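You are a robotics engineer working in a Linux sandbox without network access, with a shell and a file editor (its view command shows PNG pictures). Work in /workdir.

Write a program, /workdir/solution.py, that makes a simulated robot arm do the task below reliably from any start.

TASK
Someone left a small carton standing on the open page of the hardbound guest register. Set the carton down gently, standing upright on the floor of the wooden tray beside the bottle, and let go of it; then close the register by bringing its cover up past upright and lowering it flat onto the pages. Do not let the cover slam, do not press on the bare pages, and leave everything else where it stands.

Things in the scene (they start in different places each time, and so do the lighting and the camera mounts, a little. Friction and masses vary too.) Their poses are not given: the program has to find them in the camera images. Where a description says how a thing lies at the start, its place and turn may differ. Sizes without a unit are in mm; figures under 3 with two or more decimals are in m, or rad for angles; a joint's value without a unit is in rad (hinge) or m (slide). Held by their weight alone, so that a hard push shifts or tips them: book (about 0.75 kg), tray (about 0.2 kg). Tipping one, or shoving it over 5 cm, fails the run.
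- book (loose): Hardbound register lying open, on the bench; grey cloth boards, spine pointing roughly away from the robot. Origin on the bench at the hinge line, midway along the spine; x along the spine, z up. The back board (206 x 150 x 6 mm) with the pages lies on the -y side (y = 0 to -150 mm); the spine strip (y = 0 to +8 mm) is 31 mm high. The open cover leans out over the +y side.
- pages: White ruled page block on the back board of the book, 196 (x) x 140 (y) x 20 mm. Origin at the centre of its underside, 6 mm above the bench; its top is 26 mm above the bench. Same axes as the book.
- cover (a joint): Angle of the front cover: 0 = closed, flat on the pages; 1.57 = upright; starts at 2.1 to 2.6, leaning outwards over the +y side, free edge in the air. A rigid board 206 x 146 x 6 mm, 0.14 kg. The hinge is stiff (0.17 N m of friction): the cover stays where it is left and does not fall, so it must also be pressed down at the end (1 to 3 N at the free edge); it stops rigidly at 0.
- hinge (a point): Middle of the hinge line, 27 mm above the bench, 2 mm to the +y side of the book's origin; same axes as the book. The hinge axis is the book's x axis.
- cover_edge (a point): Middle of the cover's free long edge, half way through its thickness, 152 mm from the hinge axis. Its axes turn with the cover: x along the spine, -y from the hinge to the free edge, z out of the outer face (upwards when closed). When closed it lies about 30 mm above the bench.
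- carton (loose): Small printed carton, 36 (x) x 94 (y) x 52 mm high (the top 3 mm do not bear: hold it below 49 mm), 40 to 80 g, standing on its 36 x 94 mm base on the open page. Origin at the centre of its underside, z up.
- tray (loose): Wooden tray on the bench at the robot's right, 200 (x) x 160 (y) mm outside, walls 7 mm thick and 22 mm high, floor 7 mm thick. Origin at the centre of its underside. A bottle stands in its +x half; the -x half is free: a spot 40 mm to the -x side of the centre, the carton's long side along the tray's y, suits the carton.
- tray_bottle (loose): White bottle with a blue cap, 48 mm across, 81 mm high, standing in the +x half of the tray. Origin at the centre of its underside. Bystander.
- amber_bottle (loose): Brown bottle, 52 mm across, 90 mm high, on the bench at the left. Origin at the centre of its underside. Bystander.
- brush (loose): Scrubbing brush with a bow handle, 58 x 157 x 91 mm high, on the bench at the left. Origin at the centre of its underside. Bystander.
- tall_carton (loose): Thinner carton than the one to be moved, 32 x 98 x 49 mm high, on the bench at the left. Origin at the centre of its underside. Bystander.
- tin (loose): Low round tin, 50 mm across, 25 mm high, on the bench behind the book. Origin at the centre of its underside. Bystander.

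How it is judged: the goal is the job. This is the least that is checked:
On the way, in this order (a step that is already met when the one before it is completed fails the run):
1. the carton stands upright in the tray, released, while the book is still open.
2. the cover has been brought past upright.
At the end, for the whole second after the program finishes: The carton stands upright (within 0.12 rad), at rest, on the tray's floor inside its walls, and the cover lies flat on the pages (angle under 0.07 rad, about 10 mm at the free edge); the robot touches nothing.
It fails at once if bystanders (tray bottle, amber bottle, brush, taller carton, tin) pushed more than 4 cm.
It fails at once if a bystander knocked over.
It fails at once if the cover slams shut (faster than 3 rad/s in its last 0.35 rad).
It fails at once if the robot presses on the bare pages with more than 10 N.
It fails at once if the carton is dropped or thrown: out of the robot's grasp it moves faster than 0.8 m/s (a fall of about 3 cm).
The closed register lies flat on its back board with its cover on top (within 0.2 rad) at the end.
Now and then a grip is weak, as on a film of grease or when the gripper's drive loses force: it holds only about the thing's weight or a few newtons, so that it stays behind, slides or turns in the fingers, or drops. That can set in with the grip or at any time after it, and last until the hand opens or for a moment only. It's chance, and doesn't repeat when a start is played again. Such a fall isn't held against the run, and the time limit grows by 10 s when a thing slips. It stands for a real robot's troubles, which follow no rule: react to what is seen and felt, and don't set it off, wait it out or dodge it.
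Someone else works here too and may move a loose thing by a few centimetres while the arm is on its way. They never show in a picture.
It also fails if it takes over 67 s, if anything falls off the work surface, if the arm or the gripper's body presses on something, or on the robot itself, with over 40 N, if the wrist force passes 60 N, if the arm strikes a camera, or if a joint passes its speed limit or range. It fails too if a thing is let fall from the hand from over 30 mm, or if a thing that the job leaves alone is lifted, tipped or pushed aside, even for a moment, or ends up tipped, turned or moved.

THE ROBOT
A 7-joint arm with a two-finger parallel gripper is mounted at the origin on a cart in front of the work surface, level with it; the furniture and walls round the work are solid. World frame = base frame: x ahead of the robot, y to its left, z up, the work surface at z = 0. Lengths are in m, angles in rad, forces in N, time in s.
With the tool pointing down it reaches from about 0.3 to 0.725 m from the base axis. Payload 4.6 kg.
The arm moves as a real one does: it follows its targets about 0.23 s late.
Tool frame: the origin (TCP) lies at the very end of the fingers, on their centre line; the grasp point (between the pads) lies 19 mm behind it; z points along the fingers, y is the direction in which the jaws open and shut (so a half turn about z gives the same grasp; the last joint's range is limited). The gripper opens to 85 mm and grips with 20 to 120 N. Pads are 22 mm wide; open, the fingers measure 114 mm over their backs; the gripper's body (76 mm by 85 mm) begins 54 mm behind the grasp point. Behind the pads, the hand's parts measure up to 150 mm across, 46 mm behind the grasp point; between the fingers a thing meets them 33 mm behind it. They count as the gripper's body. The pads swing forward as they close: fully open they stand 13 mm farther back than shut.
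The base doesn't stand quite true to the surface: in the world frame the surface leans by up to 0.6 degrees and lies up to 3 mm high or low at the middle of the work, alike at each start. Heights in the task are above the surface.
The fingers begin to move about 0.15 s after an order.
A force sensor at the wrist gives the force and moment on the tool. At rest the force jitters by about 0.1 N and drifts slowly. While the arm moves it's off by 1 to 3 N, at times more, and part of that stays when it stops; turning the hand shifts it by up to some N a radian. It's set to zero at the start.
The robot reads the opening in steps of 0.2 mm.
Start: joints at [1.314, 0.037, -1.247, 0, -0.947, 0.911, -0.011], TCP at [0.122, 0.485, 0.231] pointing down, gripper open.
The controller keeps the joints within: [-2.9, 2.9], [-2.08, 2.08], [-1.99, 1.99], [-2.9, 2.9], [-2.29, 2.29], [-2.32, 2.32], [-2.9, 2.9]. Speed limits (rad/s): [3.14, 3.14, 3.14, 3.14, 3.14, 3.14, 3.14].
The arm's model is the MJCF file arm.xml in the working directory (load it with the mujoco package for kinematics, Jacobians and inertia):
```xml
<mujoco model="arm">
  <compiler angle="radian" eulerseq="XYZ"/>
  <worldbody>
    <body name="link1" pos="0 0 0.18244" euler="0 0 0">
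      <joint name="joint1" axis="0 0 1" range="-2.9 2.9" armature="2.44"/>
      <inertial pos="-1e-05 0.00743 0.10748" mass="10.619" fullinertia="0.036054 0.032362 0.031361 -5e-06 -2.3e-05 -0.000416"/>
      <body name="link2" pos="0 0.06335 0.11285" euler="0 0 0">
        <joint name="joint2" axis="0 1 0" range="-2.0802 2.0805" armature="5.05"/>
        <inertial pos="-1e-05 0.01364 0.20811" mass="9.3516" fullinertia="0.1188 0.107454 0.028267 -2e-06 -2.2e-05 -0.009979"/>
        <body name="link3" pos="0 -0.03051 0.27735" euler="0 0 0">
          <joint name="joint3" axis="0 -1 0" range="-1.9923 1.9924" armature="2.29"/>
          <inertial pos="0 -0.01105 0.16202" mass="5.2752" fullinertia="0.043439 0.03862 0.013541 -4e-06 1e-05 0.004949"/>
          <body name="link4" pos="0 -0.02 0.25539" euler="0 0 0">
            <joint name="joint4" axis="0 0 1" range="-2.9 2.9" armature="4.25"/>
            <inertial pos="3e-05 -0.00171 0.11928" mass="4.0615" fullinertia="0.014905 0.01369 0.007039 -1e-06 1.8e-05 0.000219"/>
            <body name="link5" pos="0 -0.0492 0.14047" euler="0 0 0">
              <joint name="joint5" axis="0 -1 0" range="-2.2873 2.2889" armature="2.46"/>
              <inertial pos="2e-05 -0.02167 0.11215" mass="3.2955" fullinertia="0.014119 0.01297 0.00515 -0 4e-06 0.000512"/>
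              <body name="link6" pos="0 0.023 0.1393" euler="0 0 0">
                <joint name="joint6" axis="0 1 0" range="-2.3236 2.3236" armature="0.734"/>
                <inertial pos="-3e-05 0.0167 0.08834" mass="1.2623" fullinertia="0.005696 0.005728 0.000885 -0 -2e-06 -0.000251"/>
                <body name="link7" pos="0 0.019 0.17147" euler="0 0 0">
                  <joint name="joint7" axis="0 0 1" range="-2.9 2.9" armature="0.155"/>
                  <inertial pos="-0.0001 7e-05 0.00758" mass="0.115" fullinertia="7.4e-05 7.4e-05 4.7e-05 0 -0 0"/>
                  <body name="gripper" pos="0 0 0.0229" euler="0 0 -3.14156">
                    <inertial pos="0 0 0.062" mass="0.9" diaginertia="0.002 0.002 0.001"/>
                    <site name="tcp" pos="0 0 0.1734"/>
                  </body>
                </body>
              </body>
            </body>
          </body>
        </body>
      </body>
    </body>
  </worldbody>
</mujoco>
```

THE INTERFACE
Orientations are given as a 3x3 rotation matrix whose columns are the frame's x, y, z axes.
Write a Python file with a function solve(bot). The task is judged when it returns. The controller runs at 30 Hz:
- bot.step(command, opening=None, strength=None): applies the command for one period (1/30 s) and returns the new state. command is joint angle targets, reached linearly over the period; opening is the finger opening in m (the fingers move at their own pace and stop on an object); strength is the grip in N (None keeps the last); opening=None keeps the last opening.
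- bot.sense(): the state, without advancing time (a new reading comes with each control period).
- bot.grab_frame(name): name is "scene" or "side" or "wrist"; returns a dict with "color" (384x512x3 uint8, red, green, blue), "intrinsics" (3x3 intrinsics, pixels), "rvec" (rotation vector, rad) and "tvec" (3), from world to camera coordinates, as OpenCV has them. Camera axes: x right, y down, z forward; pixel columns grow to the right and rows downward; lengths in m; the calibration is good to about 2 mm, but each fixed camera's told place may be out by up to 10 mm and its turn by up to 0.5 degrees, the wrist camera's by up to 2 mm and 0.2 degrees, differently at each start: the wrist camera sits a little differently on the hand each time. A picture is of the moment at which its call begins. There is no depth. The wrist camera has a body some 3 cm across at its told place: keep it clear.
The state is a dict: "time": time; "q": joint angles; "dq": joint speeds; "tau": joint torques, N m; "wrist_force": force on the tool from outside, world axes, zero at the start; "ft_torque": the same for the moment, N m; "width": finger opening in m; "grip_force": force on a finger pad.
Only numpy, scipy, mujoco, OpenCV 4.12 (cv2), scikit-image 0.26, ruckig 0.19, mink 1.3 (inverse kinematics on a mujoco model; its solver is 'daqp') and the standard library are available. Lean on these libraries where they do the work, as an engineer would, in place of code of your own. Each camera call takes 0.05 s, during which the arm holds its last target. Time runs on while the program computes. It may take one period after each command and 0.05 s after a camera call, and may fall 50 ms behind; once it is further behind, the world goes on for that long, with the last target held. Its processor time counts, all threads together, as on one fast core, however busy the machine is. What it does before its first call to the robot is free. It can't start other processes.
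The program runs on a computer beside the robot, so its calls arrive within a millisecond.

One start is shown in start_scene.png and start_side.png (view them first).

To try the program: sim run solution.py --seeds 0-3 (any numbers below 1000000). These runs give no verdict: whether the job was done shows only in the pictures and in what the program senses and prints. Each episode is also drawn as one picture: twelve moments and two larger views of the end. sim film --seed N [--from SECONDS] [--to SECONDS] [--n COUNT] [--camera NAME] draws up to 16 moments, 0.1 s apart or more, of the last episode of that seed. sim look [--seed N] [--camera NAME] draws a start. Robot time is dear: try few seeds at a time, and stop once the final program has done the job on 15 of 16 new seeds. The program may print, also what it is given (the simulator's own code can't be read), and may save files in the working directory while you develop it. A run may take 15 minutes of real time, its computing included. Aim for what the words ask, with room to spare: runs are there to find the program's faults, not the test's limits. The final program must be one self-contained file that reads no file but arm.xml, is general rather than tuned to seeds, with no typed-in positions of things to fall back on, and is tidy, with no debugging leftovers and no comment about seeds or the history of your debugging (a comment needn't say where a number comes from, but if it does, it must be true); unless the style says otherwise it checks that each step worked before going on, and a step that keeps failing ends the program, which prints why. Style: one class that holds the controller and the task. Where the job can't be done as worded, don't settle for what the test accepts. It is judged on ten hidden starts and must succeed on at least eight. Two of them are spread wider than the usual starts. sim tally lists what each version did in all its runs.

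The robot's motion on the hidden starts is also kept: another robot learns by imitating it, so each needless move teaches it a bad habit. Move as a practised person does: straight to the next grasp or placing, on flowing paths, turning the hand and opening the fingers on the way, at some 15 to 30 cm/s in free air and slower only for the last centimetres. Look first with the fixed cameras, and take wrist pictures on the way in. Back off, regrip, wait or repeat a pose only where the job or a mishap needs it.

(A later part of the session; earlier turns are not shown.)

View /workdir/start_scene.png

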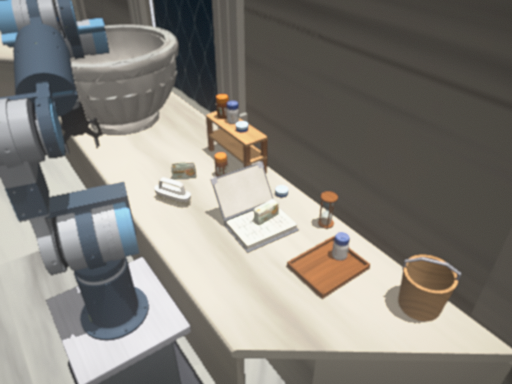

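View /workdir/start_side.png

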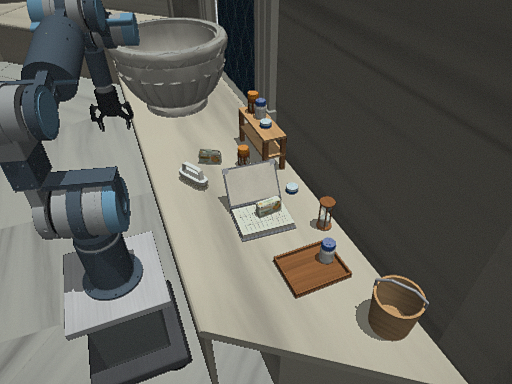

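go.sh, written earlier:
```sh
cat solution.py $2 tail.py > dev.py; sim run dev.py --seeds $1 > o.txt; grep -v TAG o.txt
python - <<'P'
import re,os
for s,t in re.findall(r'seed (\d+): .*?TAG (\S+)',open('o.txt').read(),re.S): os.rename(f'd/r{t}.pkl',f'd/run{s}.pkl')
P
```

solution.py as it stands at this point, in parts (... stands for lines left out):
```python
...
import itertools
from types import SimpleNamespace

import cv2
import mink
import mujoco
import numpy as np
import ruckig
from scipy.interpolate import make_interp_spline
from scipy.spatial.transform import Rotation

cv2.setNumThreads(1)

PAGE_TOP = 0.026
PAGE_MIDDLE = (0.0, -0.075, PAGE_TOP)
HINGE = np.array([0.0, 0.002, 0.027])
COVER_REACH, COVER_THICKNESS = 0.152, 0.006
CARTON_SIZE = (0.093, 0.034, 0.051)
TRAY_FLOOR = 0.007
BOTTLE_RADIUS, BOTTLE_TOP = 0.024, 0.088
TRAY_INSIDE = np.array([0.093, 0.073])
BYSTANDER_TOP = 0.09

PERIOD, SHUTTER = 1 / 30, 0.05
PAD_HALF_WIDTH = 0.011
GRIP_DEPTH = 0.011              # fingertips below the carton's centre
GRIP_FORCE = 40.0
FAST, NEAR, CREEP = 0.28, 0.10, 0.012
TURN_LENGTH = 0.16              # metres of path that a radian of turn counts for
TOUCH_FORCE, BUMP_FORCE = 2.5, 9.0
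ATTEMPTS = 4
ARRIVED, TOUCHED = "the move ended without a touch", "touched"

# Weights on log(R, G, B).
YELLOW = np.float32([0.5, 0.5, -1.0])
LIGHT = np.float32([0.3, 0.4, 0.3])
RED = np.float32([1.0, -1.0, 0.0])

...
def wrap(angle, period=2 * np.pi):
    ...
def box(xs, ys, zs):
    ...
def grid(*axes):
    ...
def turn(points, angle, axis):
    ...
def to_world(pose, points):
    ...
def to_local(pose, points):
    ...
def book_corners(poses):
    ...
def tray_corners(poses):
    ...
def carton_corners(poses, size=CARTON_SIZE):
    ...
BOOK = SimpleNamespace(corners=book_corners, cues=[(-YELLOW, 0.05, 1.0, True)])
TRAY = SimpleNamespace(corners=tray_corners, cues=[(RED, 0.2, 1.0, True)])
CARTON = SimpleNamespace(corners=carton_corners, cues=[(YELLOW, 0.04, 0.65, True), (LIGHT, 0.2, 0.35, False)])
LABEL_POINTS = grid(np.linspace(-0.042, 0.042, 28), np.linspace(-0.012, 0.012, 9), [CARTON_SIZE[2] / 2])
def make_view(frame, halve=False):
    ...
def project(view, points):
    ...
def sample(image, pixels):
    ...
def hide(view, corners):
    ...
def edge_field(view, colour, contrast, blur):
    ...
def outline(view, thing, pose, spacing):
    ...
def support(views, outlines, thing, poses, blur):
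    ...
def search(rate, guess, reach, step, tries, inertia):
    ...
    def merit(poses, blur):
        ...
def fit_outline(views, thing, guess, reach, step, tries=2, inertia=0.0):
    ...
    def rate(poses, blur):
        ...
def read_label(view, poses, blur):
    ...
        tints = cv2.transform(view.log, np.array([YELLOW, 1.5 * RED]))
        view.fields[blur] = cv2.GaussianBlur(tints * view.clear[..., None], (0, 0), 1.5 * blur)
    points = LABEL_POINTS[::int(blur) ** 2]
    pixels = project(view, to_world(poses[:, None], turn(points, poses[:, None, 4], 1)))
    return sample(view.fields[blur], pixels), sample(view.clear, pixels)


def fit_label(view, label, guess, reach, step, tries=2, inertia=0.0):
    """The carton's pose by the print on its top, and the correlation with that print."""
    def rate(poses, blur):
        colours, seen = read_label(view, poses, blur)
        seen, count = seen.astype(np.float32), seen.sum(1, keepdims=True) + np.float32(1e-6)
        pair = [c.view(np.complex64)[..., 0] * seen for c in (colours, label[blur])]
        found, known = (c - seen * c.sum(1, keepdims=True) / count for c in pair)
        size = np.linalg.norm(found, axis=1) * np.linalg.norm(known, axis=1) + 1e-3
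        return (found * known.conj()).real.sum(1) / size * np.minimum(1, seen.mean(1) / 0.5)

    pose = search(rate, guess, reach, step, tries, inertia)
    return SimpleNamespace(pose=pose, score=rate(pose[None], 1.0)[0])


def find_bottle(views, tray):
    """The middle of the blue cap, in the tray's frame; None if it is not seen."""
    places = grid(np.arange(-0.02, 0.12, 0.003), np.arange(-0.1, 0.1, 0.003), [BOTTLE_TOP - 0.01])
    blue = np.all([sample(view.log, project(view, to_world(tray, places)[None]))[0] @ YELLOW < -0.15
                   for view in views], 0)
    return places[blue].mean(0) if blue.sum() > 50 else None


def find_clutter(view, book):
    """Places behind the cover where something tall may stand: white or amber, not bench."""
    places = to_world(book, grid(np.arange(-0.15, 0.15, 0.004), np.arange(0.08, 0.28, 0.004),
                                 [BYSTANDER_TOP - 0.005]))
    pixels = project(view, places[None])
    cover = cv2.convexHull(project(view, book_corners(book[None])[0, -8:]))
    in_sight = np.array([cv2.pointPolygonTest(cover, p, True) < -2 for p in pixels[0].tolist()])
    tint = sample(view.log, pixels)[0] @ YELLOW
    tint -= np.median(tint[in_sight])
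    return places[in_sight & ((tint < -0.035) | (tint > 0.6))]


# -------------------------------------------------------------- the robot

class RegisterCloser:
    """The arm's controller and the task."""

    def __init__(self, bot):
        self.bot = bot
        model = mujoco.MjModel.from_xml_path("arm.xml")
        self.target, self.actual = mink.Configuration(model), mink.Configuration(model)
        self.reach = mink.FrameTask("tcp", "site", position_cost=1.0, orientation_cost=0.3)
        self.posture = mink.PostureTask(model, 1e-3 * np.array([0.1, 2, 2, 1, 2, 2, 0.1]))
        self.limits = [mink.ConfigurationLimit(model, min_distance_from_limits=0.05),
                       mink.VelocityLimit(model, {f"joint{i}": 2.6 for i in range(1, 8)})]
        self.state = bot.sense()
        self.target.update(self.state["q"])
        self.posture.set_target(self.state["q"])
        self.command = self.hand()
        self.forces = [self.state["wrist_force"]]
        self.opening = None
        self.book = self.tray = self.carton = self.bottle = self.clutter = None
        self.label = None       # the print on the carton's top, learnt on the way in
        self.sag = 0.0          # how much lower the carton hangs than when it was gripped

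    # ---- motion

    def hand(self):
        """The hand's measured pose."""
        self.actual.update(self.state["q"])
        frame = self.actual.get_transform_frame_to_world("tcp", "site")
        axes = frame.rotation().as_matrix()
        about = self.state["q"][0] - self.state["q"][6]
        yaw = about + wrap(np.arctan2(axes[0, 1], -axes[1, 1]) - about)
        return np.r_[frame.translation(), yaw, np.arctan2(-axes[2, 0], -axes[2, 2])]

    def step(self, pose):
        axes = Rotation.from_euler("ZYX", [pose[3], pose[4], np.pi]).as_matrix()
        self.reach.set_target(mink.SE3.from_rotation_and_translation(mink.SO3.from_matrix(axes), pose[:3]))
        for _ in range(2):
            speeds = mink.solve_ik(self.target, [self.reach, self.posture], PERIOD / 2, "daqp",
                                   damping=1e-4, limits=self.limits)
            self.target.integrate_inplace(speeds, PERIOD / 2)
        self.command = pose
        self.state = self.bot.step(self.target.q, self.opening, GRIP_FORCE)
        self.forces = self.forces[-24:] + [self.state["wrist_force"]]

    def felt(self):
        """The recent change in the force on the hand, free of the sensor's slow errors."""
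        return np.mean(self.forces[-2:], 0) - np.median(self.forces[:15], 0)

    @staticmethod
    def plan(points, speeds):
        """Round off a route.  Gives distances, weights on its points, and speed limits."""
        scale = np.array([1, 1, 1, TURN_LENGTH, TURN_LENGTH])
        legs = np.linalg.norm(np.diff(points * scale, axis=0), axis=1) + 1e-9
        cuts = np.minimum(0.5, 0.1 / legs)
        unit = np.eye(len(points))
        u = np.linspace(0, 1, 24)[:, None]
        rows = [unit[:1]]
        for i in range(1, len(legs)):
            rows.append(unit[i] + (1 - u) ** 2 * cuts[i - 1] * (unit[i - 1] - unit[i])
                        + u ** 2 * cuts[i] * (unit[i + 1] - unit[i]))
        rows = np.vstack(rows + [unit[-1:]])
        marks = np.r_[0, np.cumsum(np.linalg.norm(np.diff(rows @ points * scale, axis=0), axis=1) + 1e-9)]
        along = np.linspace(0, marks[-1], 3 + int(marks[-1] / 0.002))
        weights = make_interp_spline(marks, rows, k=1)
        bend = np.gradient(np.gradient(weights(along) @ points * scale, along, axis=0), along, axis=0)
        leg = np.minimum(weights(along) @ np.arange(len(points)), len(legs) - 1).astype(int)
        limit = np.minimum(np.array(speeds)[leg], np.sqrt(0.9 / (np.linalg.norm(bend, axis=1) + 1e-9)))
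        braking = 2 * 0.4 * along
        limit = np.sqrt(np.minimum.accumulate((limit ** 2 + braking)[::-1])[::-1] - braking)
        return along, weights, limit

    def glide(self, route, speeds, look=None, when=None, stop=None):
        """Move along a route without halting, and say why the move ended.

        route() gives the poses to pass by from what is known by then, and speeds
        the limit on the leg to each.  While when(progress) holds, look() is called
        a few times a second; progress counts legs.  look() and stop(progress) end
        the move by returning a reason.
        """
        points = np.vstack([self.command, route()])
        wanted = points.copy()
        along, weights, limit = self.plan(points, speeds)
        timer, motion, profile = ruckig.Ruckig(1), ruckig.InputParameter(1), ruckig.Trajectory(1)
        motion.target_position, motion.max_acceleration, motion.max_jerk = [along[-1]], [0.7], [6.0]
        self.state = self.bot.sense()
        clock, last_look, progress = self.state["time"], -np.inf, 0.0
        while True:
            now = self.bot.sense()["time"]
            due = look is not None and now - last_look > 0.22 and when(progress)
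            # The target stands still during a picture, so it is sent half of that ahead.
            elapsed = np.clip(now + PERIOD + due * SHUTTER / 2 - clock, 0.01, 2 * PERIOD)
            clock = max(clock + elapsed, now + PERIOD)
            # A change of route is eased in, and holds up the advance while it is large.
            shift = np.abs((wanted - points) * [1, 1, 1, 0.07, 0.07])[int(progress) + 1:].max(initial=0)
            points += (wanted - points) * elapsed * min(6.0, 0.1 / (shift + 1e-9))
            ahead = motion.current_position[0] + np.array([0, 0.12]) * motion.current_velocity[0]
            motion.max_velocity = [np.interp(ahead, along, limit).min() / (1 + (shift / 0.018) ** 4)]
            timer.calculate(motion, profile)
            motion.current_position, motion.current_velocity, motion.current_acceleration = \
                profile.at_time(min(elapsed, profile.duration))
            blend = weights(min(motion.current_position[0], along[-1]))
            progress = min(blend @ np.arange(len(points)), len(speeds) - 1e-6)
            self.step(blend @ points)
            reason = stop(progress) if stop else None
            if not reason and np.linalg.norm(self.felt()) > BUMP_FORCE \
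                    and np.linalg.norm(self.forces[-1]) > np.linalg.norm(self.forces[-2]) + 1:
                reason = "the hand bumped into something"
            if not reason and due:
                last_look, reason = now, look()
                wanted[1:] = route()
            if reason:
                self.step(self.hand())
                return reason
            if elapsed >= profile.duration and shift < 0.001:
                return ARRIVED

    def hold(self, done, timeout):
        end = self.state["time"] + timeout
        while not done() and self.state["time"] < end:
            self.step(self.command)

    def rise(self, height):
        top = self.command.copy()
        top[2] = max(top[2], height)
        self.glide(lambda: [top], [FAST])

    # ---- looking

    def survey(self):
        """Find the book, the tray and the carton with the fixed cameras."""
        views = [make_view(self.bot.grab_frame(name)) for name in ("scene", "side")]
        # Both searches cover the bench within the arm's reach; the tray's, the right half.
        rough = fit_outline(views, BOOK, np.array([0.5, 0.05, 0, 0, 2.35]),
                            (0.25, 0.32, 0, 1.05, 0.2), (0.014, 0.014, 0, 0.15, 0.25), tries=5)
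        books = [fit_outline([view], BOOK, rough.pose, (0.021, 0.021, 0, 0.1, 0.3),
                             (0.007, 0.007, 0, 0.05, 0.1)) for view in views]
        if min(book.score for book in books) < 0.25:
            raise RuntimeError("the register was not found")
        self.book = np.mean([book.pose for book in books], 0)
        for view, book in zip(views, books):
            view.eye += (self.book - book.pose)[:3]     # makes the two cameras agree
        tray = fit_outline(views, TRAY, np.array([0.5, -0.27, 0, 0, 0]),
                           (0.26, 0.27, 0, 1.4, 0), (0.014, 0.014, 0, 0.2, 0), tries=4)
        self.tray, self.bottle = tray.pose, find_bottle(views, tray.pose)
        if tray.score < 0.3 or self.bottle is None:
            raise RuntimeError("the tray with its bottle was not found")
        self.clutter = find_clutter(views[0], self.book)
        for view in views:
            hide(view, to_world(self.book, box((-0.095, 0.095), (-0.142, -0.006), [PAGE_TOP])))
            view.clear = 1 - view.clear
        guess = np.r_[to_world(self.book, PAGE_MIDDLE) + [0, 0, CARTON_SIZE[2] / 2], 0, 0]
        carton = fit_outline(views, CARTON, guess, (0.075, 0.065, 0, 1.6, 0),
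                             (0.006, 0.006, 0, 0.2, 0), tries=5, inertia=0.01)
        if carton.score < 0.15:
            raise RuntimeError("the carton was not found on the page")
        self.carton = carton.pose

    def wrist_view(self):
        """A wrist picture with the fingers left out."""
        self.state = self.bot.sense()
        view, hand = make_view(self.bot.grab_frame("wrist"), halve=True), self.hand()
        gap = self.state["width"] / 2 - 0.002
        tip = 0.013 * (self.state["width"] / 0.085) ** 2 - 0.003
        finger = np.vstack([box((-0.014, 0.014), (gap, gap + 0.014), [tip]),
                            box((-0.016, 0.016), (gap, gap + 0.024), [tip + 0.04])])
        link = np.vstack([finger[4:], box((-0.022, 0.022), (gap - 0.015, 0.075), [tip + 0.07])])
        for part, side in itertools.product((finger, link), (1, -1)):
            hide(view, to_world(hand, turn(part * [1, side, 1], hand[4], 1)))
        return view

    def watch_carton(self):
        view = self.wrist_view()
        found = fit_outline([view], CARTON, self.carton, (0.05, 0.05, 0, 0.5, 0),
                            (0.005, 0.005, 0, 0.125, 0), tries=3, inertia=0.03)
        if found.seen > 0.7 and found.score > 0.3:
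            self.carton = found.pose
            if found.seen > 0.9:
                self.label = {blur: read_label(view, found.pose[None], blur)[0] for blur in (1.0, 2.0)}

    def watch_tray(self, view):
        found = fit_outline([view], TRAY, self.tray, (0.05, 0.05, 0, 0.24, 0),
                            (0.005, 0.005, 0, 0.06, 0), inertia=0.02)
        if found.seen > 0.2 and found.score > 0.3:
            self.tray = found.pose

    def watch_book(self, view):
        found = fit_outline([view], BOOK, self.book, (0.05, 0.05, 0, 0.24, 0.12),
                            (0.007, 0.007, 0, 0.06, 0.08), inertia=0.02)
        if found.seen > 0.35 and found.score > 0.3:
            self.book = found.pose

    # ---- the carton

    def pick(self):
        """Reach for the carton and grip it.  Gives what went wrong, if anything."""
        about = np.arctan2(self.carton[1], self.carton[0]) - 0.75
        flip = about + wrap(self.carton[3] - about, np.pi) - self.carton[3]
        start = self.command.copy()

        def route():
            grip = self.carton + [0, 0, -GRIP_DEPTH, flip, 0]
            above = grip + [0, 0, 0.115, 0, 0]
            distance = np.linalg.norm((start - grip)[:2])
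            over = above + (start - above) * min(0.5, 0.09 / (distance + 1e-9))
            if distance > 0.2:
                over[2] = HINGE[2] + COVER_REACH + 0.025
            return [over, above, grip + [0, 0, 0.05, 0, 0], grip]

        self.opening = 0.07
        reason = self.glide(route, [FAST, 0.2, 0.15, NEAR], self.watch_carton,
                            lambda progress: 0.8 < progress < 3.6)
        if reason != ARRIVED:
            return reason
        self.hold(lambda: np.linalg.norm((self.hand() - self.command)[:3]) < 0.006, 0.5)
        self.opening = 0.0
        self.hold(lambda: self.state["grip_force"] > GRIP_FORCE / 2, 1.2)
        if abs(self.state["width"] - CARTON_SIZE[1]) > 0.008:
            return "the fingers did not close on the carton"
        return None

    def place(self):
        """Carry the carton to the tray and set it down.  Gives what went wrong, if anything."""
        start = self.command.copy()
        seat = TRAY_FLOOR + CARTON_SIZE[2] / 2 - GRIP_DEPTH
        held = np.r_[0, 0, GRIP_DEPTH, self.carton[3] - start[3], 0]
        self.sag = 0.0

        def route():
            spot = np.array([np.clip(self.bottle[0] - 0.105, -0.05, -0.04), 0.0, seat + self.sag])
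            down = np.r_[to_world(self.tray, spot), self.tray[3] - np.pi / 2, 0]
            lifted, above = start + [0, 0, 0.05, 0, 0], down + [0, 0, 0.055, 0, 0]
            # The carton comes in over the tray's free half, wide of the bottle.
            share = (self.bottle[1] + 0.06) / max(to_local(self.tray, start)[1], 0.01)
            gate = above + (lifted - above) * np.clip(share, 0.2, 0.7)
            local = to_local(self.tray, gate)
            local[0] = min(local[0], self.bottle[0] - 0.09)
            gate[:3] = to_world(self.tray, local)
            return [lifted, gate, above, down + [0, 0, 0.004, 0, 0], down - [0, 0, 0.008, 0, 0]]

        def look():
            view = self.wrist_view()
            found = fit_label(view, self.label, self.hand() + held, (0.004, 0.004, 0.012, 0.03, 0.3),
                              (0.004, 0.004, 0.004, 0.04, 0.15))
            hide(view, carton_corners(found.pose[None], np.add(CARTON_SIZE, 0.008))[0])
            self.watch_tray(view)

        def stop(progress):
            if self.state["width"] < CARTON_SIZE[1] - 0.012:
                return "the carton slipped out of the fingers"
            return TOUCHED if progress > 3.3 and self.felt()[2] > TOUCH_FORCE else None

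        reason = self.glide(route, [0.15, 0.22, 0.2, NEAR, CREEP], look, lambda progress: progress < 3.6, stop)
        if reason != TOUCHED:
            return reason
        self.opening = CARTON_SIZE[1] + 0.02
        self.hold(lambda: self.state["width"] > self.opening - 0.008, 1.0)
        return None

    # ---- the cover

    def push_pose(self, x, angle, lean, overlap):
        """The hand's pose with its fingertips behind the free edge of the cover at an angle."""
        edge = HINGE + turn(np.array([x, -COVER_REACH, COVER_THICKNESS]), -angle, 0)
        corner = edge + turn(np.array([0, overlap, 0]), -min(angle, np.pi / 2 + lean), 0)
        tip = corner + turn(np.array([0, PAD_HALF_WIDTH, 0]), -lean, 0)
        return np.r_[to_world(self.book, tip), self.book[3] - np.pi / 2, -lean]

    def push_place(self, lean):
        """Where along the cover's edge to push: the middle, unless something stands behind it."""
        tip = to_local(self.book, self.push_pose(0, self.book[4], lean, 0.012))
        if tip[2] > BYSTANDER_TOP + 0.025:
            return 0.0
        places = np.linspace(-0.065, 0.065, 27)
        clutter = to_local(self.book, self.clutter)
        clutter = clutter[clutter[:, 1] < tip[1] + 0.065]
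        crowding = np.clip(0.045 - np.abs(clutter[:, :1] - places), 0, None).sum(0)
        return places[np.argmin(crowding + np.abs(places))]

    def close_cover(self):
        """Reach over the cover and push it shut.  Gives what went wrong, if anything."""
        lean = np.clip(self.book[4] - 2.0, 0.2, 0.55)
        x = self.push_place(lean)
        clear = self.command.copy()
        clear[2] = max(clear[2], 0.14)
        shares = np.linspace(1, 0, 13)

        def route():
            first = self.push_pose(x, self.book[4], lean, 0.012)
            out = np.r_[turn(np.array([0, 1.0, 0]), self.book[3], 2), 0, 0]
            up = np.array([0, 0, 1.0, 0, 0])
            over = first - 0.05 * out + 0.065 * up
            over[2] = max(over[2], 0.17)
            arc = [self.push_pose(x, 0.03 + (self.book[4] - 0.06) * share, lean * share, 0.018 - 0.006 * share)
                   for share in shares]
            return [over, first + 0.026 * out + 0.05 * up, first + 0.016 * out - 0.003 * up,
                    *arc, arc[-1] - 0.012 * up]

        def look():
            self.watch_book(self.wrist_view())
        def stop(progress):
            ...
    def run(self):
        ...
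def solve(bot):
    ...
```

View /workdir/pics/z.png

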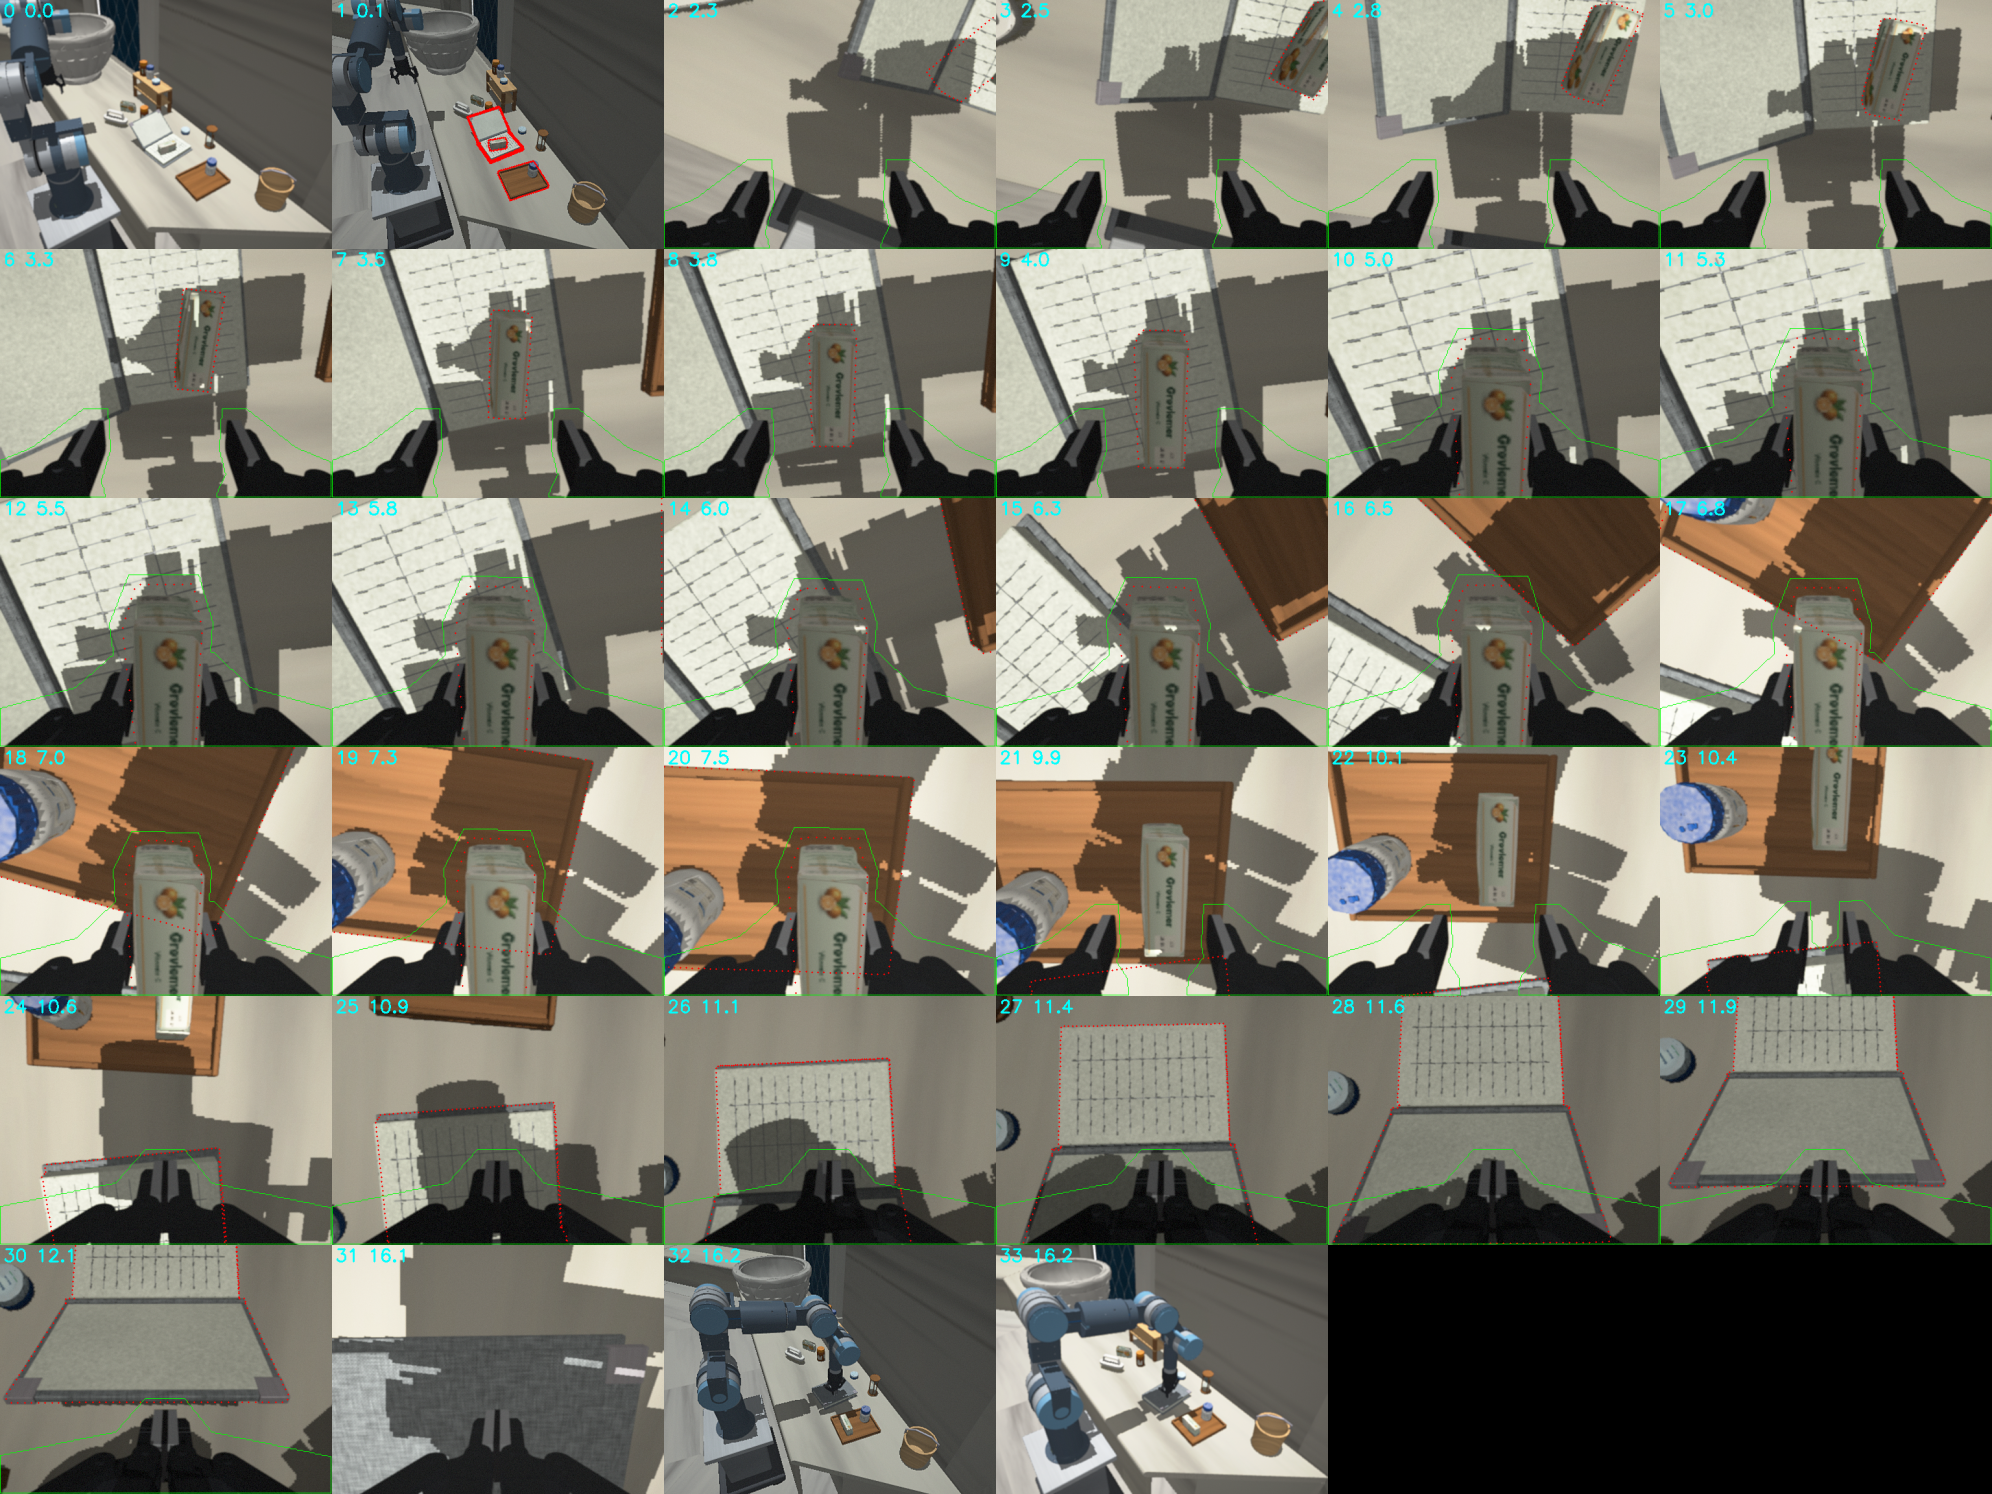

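```bash
cd /workdir; python - <<'E'
s=open('solution.py').read()
def cut(a,b,new):
    global s
    i=s.index(a); j=s.index(b,i); s=s[:i]+new+s[j:]
s=s.replace("import ruckig\n","")
s=s.replace("GRIP_FORCE = 40.0","SOFT_GRIP, FIRM_GRIP = 20.0, 40.0").replace("0.28, 0.10, 0.012","0.28, 0.10, 0.008").replace("2.5, 9.0","2.0, 9.0").replace("TURN_LENGTH = 0.16","TURN_LENGTH = 0.13")
s=s.replace("self.opening, GRIP_FORCE)","self.opening, self.strength)").replace("        self.opening = None\n","        self.opening, self.strength = None, SOFT_GRIP\n")
s=s.replace("        self.sag = 0.0          # how much lower the carton hangs than when it was gripped\n","")
cut('ARRIVED, TOUCHED','\n\n# Weights','''
# Why a move ended.
ARRIVED = "the expected touch was not felt"
TOUCHED = "touched down"
BUMPED = "the hand bumped into something"
SLID = "the carton slid in the fingers"
LOST = "the carton slipped out of the fingers"
MISPLACED = "the carton does not stand upright in the tray"''')
cut('        """Round off','\n        scale','''        """Round off and time a route.  Gives the weights on its points as a function of time."""''')
cut("        weights = make_interp","    def glide",'''        weights = make_interp_spline(marks, rows, k=1)(along)
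        bend = np.gradient(np.gradient(weights @ points * scale, along, axis=0), along, axis=0)
        bend = gaussian_filter1d(np.linalg.norm(bend, axis=1), 3) + 1e-9
        leg = np.minimum(weights @ np.arange(len(points)), len(legs) - 1).astype(int)
        squares = np.minimum(np.array(speeds)[leg] ** 2, 1.0 / bend)
        squares[[0, -1]] = 0
        speeding, braking = 2 * 0.7 * along, 2 * 0.4 * along
        squares = np.minimum.accumulate(squares - speeding) + speeding
        squares = np.minimum.accumulate((squares + braking)[::-1])[::-1] - braking
        speed = np.sqrt(np.maximum(squares, 1e-12))
        times = np.r_[0, np.cumsum(2 * np.diff(along) / (speed[1:] + speed[:-1]))]
        return make_interp_spline(times, weights, k=1), times[-1]

''')
s=s.replace("marks[-1] / 0.002","marks[-1] / 0.001").replace("from scipy.spatial","from scipy.ndimage import gaussian_filter1d\nfrom scipy.spatial")
cut("    def glide","    def hold",'''    def glide(self, route, speeds, look=None, every=None, stop=None):
        """Move along a route without halting, and say why the move ended.

        route() gives the poses to pass by, from what is known by then, and speeds
        the limit on the leg to each.  look() is called at intervals of
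        every(progress) seconds, where progress counts legs.  look() and
        stop(progress) end the move by returning a reason.
        """
        points = np.vstack([self.command, route()])
        wanted = points.copy()
        weights, duration = self.plan(points, speeds)
        clock = self.bot.sense()["time"]
        last_look, phase, self.progress = clock - 1, 0.0, 0.0
        while True:
            now = self.bot.sense()["time"]
            due = look is not None and now - last_look > every(self.progress)
            # The target stands still during a picture, so it is sent half of that ahead.
            until = now + PERIOD + due * SHUTTER / 2
            elapsed, clock = min(until - clock, PERIOD + SHUTTER), until
            # A change of route is eased in, and holds up the advance while it is large.
            coming = slice(int(self.progress) + 1, int(self.progress) + 3)
            shift = np.abs((wanted - points)[coming] * [1, 1, 1, 0.07, 0.07]).max()
            points += (wanted - points) * elapsed * min(6.0, 0.1 / (shift + 1e-9))
            phase = min(duration, phase + elapsed / (1 + (shift / 0.025) ** 4))
            blend = weights(phase)
            self.progress = min(blend @ np.arange(len(points)), len(speeds) - 1e-6)
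            self.step(blend @ points)
            reason = stop(self.progress) if stop else None
            heading = (self.command - self.hand())[:3]
            if not reason and -self.felt() @ heading > BUMP_FORCE * max(np.linalg.norm(heading), 0.002):
                reason = BUMPED
            if not reason and due:
                last_look, reason = now, look()
                wanted[1:] = route()
            if reason:
                self.step(self.hand() - np.r_[0.0005 * heading / (np.linalg.norm(heading) + 1e-9), 0, 0])
                return reason
            if phase == duration and shift < 0.001:
                return ARRIVED

''')
s=s.replace("        self.opening, self.strength = None","        self.progress = 0.0\n        self.opening, self.strength = None")
cut("        if found.seen > 0.7 and","    def watch_tray",'''        if found.seen > 0.7 and found.score > 0.3:
            self.carton = found.pose
            if found.seen > 0.9:
                self.label = learn_label(view, found.pose)
        elif self.label:
            found = fit_label(view, self.label, self.carton, (0.04, 0.04, 0, 0.3, 0),
                              (0.004, 0.004, 0, 0.15, 0), inertia=0.03)
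            if found.score > 0.7:
                self.carton = found.pose

    def find_carton_again(self):
        """After a mishap, look from above for the carton, about where it was last known."""
        self.opening = 0.07
        lookout = np.r_[self.carton[:2], 0.17, self.command[3], 0]
        clear = np.r_[self.command[:2], max(self.command[2], 0.14), self.command[3:]]
        self.glide(lambda: [clear, lookout], [0.2, 0.2])
        self.hold(lambda: np.linalg.norm((self.hand() - self.command)[:3]) < 0.01, 0.5)
        view = self.wrist_view()
        guess = np.r_[self.carton[:2], (PAGE_TOP + CARTON_SIZE[2]) / 2, self.carton[3], 0]
        found = fit_label(view, self.label, guess, (0.11, 0.11, 0, np.pi, 0), (0.005, 0.005, 0, 0.2, 0), tries=8)
        found = fit_label(view, self.label, found.pose, (0.008, 0.008, 0.025, 0.05, 0.4),
                          (0.002, 0.002, 0.005, 0.05, 0.1), inertia=0.005)
        if found.score < 0.7:
            raise RuntimeError("the carton fell over or is out of sight")
        self.carton = found.pose

    def in_tray(self, carton):
        corners = to_local(self.tray, carton_corners(carton[None])[0])
        return (np.abs(corners[:, :2]) < TRAY_INSIDE + 0.002).all()

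''')
s=s.replace('''def fit_label(''','''def learn_label(view, pose):
    return {blur: read_label(view, pose[None], blur)[0] for blur in (1.0, 2.0)}


def fit_label(''')
cut("    def pick(","    # ---- the cover",'''    def pick(self):
        """Reach for the carton and grip it.  Gives what went wrong, if anything."""
        start = self.command.copy()
        distance = np.linalg.norm((start - self.carton)[:2])
        bearing = np.arctan2(self.carton[1], self.carton[0])
        about = bearing - 0.75 if distance > 0.2 else np.clip(start[3], bearing - 1.1, bearing + 1.1)
        flip = about + wrap(self.carton[3] - about, np.pi) - self.carton[3]
        astride = distance < 0.012 and abs(self.carton[3] + flip - start[3]) < 0.2

        def route():
            grip = np.r_[self.carton[:4] + [0, 0, -GRIP_DEPTH, flip], 0]
            if astride:
                return [grip]
            above = grip + [0, 0, 0.115, 0, 0]
            over = above + (start - above) * min(0.5, 0.09 / (distance + 1e-9))
            if distance > 0.2:
                over[2] = HINGE[2] + COVER_REACH + 0.025
            return [over, above, grip + [0, 0, 0.04, 0, 0], grip]

        self.opening, self.strength = 0.07, SOFT_GRIP
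        if astride:
            reason = self.glide(route, [NEAR])
        else:
            reason = self.glide(route, [FAST, 0.22, 0.16, NEAR], self.watch_carton,
                                lambda progress: 0.22 if 0.85 < progress < 3.5 else np.inf)
        if reason != ARRIVED:
            return reason
        if self.label is None:
            raise RuntimeError("the wrist camera did not see the carton")
        # The pads swing forward as they close.  They close the last bit slowly, with
        # the hand already rising a little, so as not to press the carton on the page.
        self.opening = CARTON_SIZE[1] + 0.008
        self.hold(lambda: self.state["width"] < CARTON_SIZE[1] + 0.022, 0.6)
        while self.state["grip_force"] < SOFT_GRIP / 4 and self.opening > CARTON_SIZE[1] - 0.02:
            self.opening -= 0.04 * PERIOD
            self.step(self.command + [0, 0, CREEP * PERIOD, 0, 0])
        if abs(self.state["width"] - CARTON_SIZE[1]) > 0.008:
            return "the fingers did not close on the carton"
        self.opening = 0.0
        return None

    def place(self):
        """Carry the carton to the tray and set it down.  Gives what went wrong, if anything."""
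        start, hand = self.command.copy(), self.hand()
        rest = np.r_[hand[:2], self.carton[2], hand[3], self.carton[4] * np.cos(self.carton[3] - hand[3])]
        held = np.r_[to_local(hand, rest), 0, rest[4]]      # the carton's pose in the hand
        label = learn_label(self.wrist_view(), rest)
        margin = 0.004                                      # doubt about the height of touch-down

        def route():
            spot = [np.clip(self.bottle[0] - 0.105, -0.05, -0.04), 0.0, TRAY_FLOOR + CARTON_SIZE[2] / 2]
            down = np.r_[to_world(self.tray, spot), self.tray[3] - np.pi / 2, np.clip(-held[4], -0.5, 0.5)]
            down[:3] = to_world(down, -turn(held[:3], down[4], 1))
            lifted, above = start + [0, 0, 0.036, 0, 0], down + [0, 0, 0.048, 0, 0]
            lifted[2] += max(0.0, PAGE_TOP + CARTON_SIZE[2] / 2 - rest[2])
            # The carton comes in over the tray's free half, wide of the bottle.
            share = (self.bottle[1] + 0.06) / max(to_local(self.tray, start)[1], 0.01)
            gate = above + (lifted - above) * np.clip(share, 0.2, 0.7)
            local = to_local(self.tray, gate)
            local[0] = min(local[0], self.bottle[0] - 0.09)
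            gate[:3] = to_world(self.tray, local)
            return [lifted, gate, above, down + [0, 0, margin, 0, 0], down - [0, 0, margin + 0.004, 0, 0]]

        def look():
            nonlocal held, margin
            view, hand = self.wrist_view(), self.hand()
            self.carton = np.r_[to_world(hand, turn(held[:3], hand[4], 1)), hand[3:] + held[3:]]
            if match_label(view, label, self.carton[None], 1.0)[0] < 0.85:
                found = fit_label(view, label, self.carton, (0.008, 0.008, 0.024, 0, 0.45),
                                  (0.004, 0.004, 0.004, 0, 0.15), inertia=0.02)
                slide = np.linalg.norm((found.pose - self.carton) * [1, 1, 1, 0, 0.04])
                if found.score > 0.7:
                    self.carton, margin = found.pose, 0.01
                    held = np.r_[turn(to_local(hand, found.pose), -hand[4], 1), found.pose[3:] - hand[3:]]
                if np.linalg.norm((hand - start)[:2]) < 0.02 and (found.score < 0.7 or slide > 0.004):
                    return SLID
            hide(view, carton_corners(self.carton[None], np.add(CARTON_SIZE, 0.008))[0])
            self.watch_tray(view)
            return None

        def stop(progress):
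            if progress > 0.4:
                self.strength = FIRM_GRIP
            if self.state["width"] < CARTON_SIZE[1] - 0.012:
                return LOST
            return TOUCHED if progress > 3.7 and self.felt()[2] > TOUCH_FORCE else None

        reason = self.glide(route, [0.15, 0.25, 0.22, NEAR, CREEP], look,
                            lambda progress: np.inf if not 0.5 < progress < 3.8 else 0.12 if progress < 1.1 else 0.22,
                            stop)
        if reason == SLID:
            # Lower it to where it stood, for a fresh grip.
            back = start.copy()
            back[2] = max(start[2], min(self.command[2], rest[2] - held[2]))
            self.glide(lambda: [back], [0.03], stop=lambda _: TOUCHED if self.felt()[2] > 2 * TOUCH_FORCE else None)
            self.carton = rest
        self.opening, self.strength = CARTON_SIZE[1] + 0.02, SOFT_GRIP
        self.hold(lambda: self.state["width"] > CARTON_SIZE[1] + 0.006, 1.0)
        return None if reason == TOUCHED else reason

''')
cut("def fit_label(","def find_bottle",'''def match_label(view, label, poses, blur):
    """The correlation of the carton's top at each pose with its known print."""
    colours, seen = read_label(view, poses, blur)
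    seen = seen.astype(np.float32)
    count = seen.sum(1, keepdims=True) + 1e-6
    pair = [c.view(np.complex64)[..., 0] * seen for c in (colours, label[blur])]
    found, known = (c - seen * c.sum(1, keepdims=True) / count for c in pair)
    size = np.linalg.norm(found, axis=1) * np.linalg.norm(known, axis=1) + 1e-3
    return (found * known.conj()).real.sum(1) / size * np.minimum(1, seen.mean(1) / 0.5)


def fit_label(view, label, guess, reach, step, tries=2, inertia=0.0):
    """The carton's pose by the print on its top, and how well that print matches."""
    pose = search(lambda poses, blur: match_label(view, label, poses, blur), guess, reach, step, tries, inertia)
    return SimpleNamespace(pose=pose, score=match_label(view, label, pose[None], 1.0)[0])


''')
cut("    def push_place","def solve",'''    def push_place(self, lean, favourite):
        """Where along the cover's edge to push, clear of whatever stands behind it."""
        tip = to_local(self.book, self.push_pose(0, self.book[4], lean, 0.012))
        if tip[2] > BYSTANDER_TOP + 0.025:
            return favourite
        places = np.linspace(-0.065, 0.065, 27)
        clutter = to_local(self.book, self.clutter)
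        clutter = clutter[clutter[:, 1] < tip[1] + 0.065]
        crowding = np.clip(0.045 - np.abs(clutter[:, :1] - places), 0, None).sum(0)
        return places[np.argmin(crowding + 2 * np.abs(places - favourite))]

    def close_cover(self, check_carton):
        """Reach over the cover and push it shut.  Gives what went wrong, if anything."""
        lean = min(np.clip(self.book[4] - 2.0, 0.2, 0.55), self.book[4] / 4)
        x = 0.0
        up = np.array([0, 0, 1.0, 0, 0])
        clear = self.command + max(0.0, 0.14 - self.command[2]) * up
        shares = np.linspace(1, 0, 13)
        pad_forces = []

        def route():
            nonlocal x
            x = self.push_place(lean, x)
            angle = self.book[4]
            first = self.push_pose(x, angle, lean, 0.012)
            out = np.r_[turn(turn(up[:3], -min(angle, 1.75), 0), self.book[3], 2), 0, 0]
            over = first - 0.05 * out
            over[2] = max(first[2] + 0.065, 0.17 if angle > 1 else 0.0)
            arc = [self.push_pose(x, 0.06 + (angle - 0.09) * share, lean * share, 0.018 - 0.006 * share)
                   for share in shares]
            return [clear, over, first + 0.026 * out + 0.055 * up, first + 0.016 * out, *arc, arc[-1] - 0.014 * up]

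        def look():
            nonlocal check_carton
            view = self.wrist_view()
            if check_carton and self.hand()[2] > 0.09:
                check_carton = False
                return None if self.carton_stands(view) else MISPLACED
            self.watch_book(view)
            return None

        def stop(progress):
            share = 1 - (progress - 5) / (len(shares) - 1)
            if progress > 1 and not check_carton:
                self.opening = 0.0
            if 0.2 < share < 0.45:
                pad_forces.append(self.state["grip_force"])
            if share < 0.2 and max(pad_forces, default=1.0) < 0.1:
                return "the fingers missed the cover"
            return TOUCHED if share < 0.02 and self.felt()[2] > 1.5 * TOUCH_FORCE else None

        speeds = [0.22, FAST, 0.22, 0.12, 0.07, NEAR] + [0.17] * (len(shares) - 3) + [NEAR, CREEP]
        reason = self.glide(route, speeds, look, lambda progress: 0.22 if 0.85 < progress < 3.5 else np.inf, stop)
        if reason == MISPLACED:
            return reason
        self.rise(0.12 if reason == TOUCHED else 0.21)
        if reason == TOUCHED:
            found = fit_outline([self.wrist_view()], BOOK, np.r_[self.book[:4], 0.0],
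                                (0.02, 0.02, 0, 0.1, 0.3), (0.004, 0.004, 0, 0.05, 0.05), inertia=0.02)
            if found.score > 0.2 and found.pose[4] < 0.07:
                return None
        self.find_book_again()
        if reason == TOUCHED:
            return None if self.book[4] < 0.06 else "the cover does not lie flat"
        return reason

    # ---- the job

    def move_carton(self):
        for _ in range(ATTEMPTS):
            trouble = self.pick() or self.place()
            if not trouble:
                return
            print("Recovering:", trouble)
            if trouble != SLID:
                self.find_carton_again()
                if self.in_tray(self.carton):
                    return
        raise RuntimeError(trouble)

    def run(self):
        self.survey()
        self.move_carton()
        just_placed = True
        for _ in range(ATTEMPTS):
            trouble = self.close_cover(check_carton=just_placed)
            if not trouble:
                print("Done: the carton stands in the tray and the register is closed.")
                return
            print("Recovering:", trouble)
            just_placed = False
            if trouble == MISPLACED:
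                self.find_carton_again()
                if not self.in_tray(self.carton):
                    self.move_carton()
                    just_placed = True
        raise RuntimeError(trouble)


''')
s=s.replace('''    def in_tray(''','''    def carton_stands(self, view):
        """Whether the carton is seen top up inside the tray, about where it was let go."""
        guess = np.r_[self.carton[:2], TRAY_FLOOR + CARTON_SIZE[2] / 2, self.carton[3], 0]
        found = max((fit_label(view, self.label, guess + [0, 0, 0, flip, 0], (0.028, 0.028, 0, 0.3, 0),
                               (0.004, 0.004, 0, 0.15, 0), tries=1) for flip in (0, np.pi)),
                    key=lambda fit: fit.score)
        return found.score > 0.7 and self.in_tray(found.pose)

    def in_tray(''')
s=s.replace('''    # ---- the carton
''','''    def find_book_again(self):
        """After a mishap, find the book and its cover's angle with the fixed cameras."""
        books = [fit_outline([make_view(self.bot.grab_frame(name))], BOOK, np.r_[self.book[:4], 1.4],
                             (0.05, 0.05, 0, 0.24, 1.4), (0.007, 0.007, 0, 0.08, 0.07), tries=5)
                 for name in ("scene", "side")]
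        best = max(books, key=lambda book: book.score)
        if best.score < 0.2:
            raise RuntimeError("the register is no longer seen")
        self.book = np.mean([book.pose for book in books if abs(book.pose[4] - best.pose[4]) < 0.3], 0)

    # ---- the carton
''')
open('solution.py','w').write(s)
E
cat > sm.py <<'E'
import sys,pickle,numpy as np
for a in sys.argv[1:]:
    L=pickle.load(open(f'd/run{a}.pkl','rb')); S=[s for _,_,s in L['steps']]
    t=np.array([s['time'] for s in S]);F=np.linalg.norm([s['wrist_force'] for s in S],axis=1);g=np.array([s['grip_force'] for s in S]);w=np.array([s['width'] for s in S])
    print('==',a,'force peaks',['%.1fs %.0fN'%(t[i],F[i]) for i in range(len(t)) if F[i]>6 and F[i]==F[max(0,i-25):i+25].max()])
    h=np.where((w>.03)&(w<.038)&(g>0))[0]
    if len(h): print('   grip',' '.join('%.0f'%x for x in g[h[0]:h[-1]:5]))
    for nm in('carton','label','tray','book'):
        X=[x for x in L['fits'] if x[1]==nm and x[0]>1]
        print('  ',nm,' '.join('%.2f/%.0f'%(x[3]['score'],1e3*np.linalg.norm((x[3]['pose']-x[2])[:3])) for x in X if x[3].get('seen',1)>{'carton':.7,'tray':.2}.get(nm,.3)))
    print('   book',np.round(X[-2][3]['pose'],3) if len(X)>1 else '',np.round(X[-1][3]['pose'],3) if X else '')
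E
bash go.sh 8-13; python sm.py 8 9 10 11 12 13; sim tally | tail -3
```

```text
seed 8: stopped at 4.08 s: the force at the wrist passed 60 N (4.08 s, 0.26 s of it while the program computed)
  peaks (forces smoothed over 0.04 s; joint_speed as a share of its limit): {'wrist_N': 61.19, 'joint_speed': 0.58}
  printed:
seed 9: ran (11.42 s, 0.28 s of it while the program computed)
  peaks (forces smoothed over 0.04 s; joint_speed as a share of its limit): {'wrist_N': 4.96, 'joint_speed': 0.23}
  printed:
    Recovering: the carton slid in the fingers
    Recovering: the carton slid in the fingers
    Recovering: the carton slid in the fingers
    Recovering: the carton slid in the fingers
    Stopped: the carton slid in the fingers
seed 10: ran (19.14 s, 0.76 s of it while the program computed)
  peaks (forces smoothed over 0.04 s; joint_speed as a share of its limit): {'wrist_N': 12.55, 'joint_speed': 0.35}
  printed:
    Recovering: the carton does not stand upright in the tray
    Done: the carton stands in the tray and the register is closed.
seed 11: stopped at 3.93 s: the force at the wrist passed 60 N (3.93 s, 0.28 s of it while the program computed)
  peaks (forces smoothed over 0.04 s; joint_speed as a share of its limit): {'wrist_N': 66.43, 'joint_speed': 0.22}
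  printed:
seed 12: ran (11.34 s, 0.24 s of it while the program computed)
  peaks (forces smoothed over 0.04 s; joint_speed as a share of its limit): {'wrist_N': 4.21, 'joint_speed': 0.23}
  printed:
    Recovering: the carton slid in the fingers
    Recovering: the carton slid in the fingers
    Recovering: the carton slid in the fingers
    Recovering: the carton slid in the fingers
    Stopped: the carton slid in the fingers
seed 13: ran (10.73 s, 0.23 s of it while the program computed)
  peaks (forces smoothed over 0.04 s; joint_speed as a share of its limit): {'wrist_N': 3.04, 'joint_speed': 0.23}
  printed:
    Recovering: the carton slid in the fingers
    Recovering: the carton slid in the fingers
    Recovering: the carton slid in the fingers
    Recovering: the carton slid in the fingers
    Stopped: the carton slid in the fingers
seed 8 drawn, picture: /workdir/pics/film_42_8.png
seed 9 drawn, picture: /workdir/pics/film_42_9.png
seed 10 drawn, picture: /workdir/pics/film_42_10.png
seed 11 drawn, picture: /workdir/pics/film_42_11.png
seed 12 drawn, picture: /workdir/pics/film_42_12.png
seed 13 drawn, picture: /workdir/pics/film_42_13.png
6 run
== 8 force peaks ['4.1s 98N']
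   carton 0.30/68 0.32/5 0.31/4 0.31/2 0.29/18 0.28/4 0.31/14
   label 0.51/11 0.53/17
   tray 
   book 
   book  
== 9 force peaks ['4.7s 6N']
   grip 6 20 43 43 0 0 0 0 0 20 20 43 43 0 0 0 0 0 20 20 43 0 0 0 0 0 0 20 43 43
   carton 0.43/14 0.44/1 0.42/1 0.43/0 0.37/2 0.35/0
   label 0.94/12 0.92/11 0.91/11 0.91/10
   tray 
   book 
   book  
== 10 force peaks ['9.5s 7N', '17.1s 13N']
   carton 0.19/74 0.42/17 0.46/1 0.39/1 0.28/0 0.38/60
   label 1.00/0 0.82/32 0.86/15 0.54/8 0.53/25 0.90/40 0.95/22
   tray 0.53/15 0.57/1 0.50/0 0.58/1
   book 0.64/16 0.52/1 0.46/2 0.50/2 0.62/1 0.35/16
   book [ 0.449 -0.016  0.    -0.495  2.306] [ 0.445 -0.031  0.    -0.505  0.022]
== 11 force peaks ['3.9s 97N']
   carton 0.34/58 0.32/6 0.32/1 0.35/3 0.30/1 0.30/2 0.32/18 0.31/1
   label 0.29/10 0.29/9
   tray 
   book 
   book  
== 12 force peaks []
   grip 0 20 43 43 0 0 0 0 0 1 20 43 43 0 0 0 0 0 20 20 43 43 0 0 0 0 0 20 20 43
   carton 0.28/60 0.54/8 0.51/1 0.49/2 0.47/1 0.32/0
   label 0.97/8 0.97/9 0.97/9 0.97/9
   tray 
   book 
   book  
== 13 force peaks []
   grip 0 20 43 43 0 0 0 0 0 0 20 43 43 0 0 0 0 0 20 20 43 43 0 0 0 0 1 20 20 43
   carton 0.44/10 0.47/1 0.47/2 0.37/0 0.29/0
   label 1.00/0 0.97/9 0.96/9 0.96/9 0.96/9
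   tray 
   book 
   book  
version 3, dev.py: 1 runs, on seeds 3; peak wrist force 20 N, highest fall 0 mm, largest shift of a thing to be left alone 0 mm
version 4, dev.py: 6 runs, on seeds 8-13; peak wrist force 66 N, highest fall 8 mm, largest shift of a thing to be left alone 0 mm
The program as it stands hasn't run.
```

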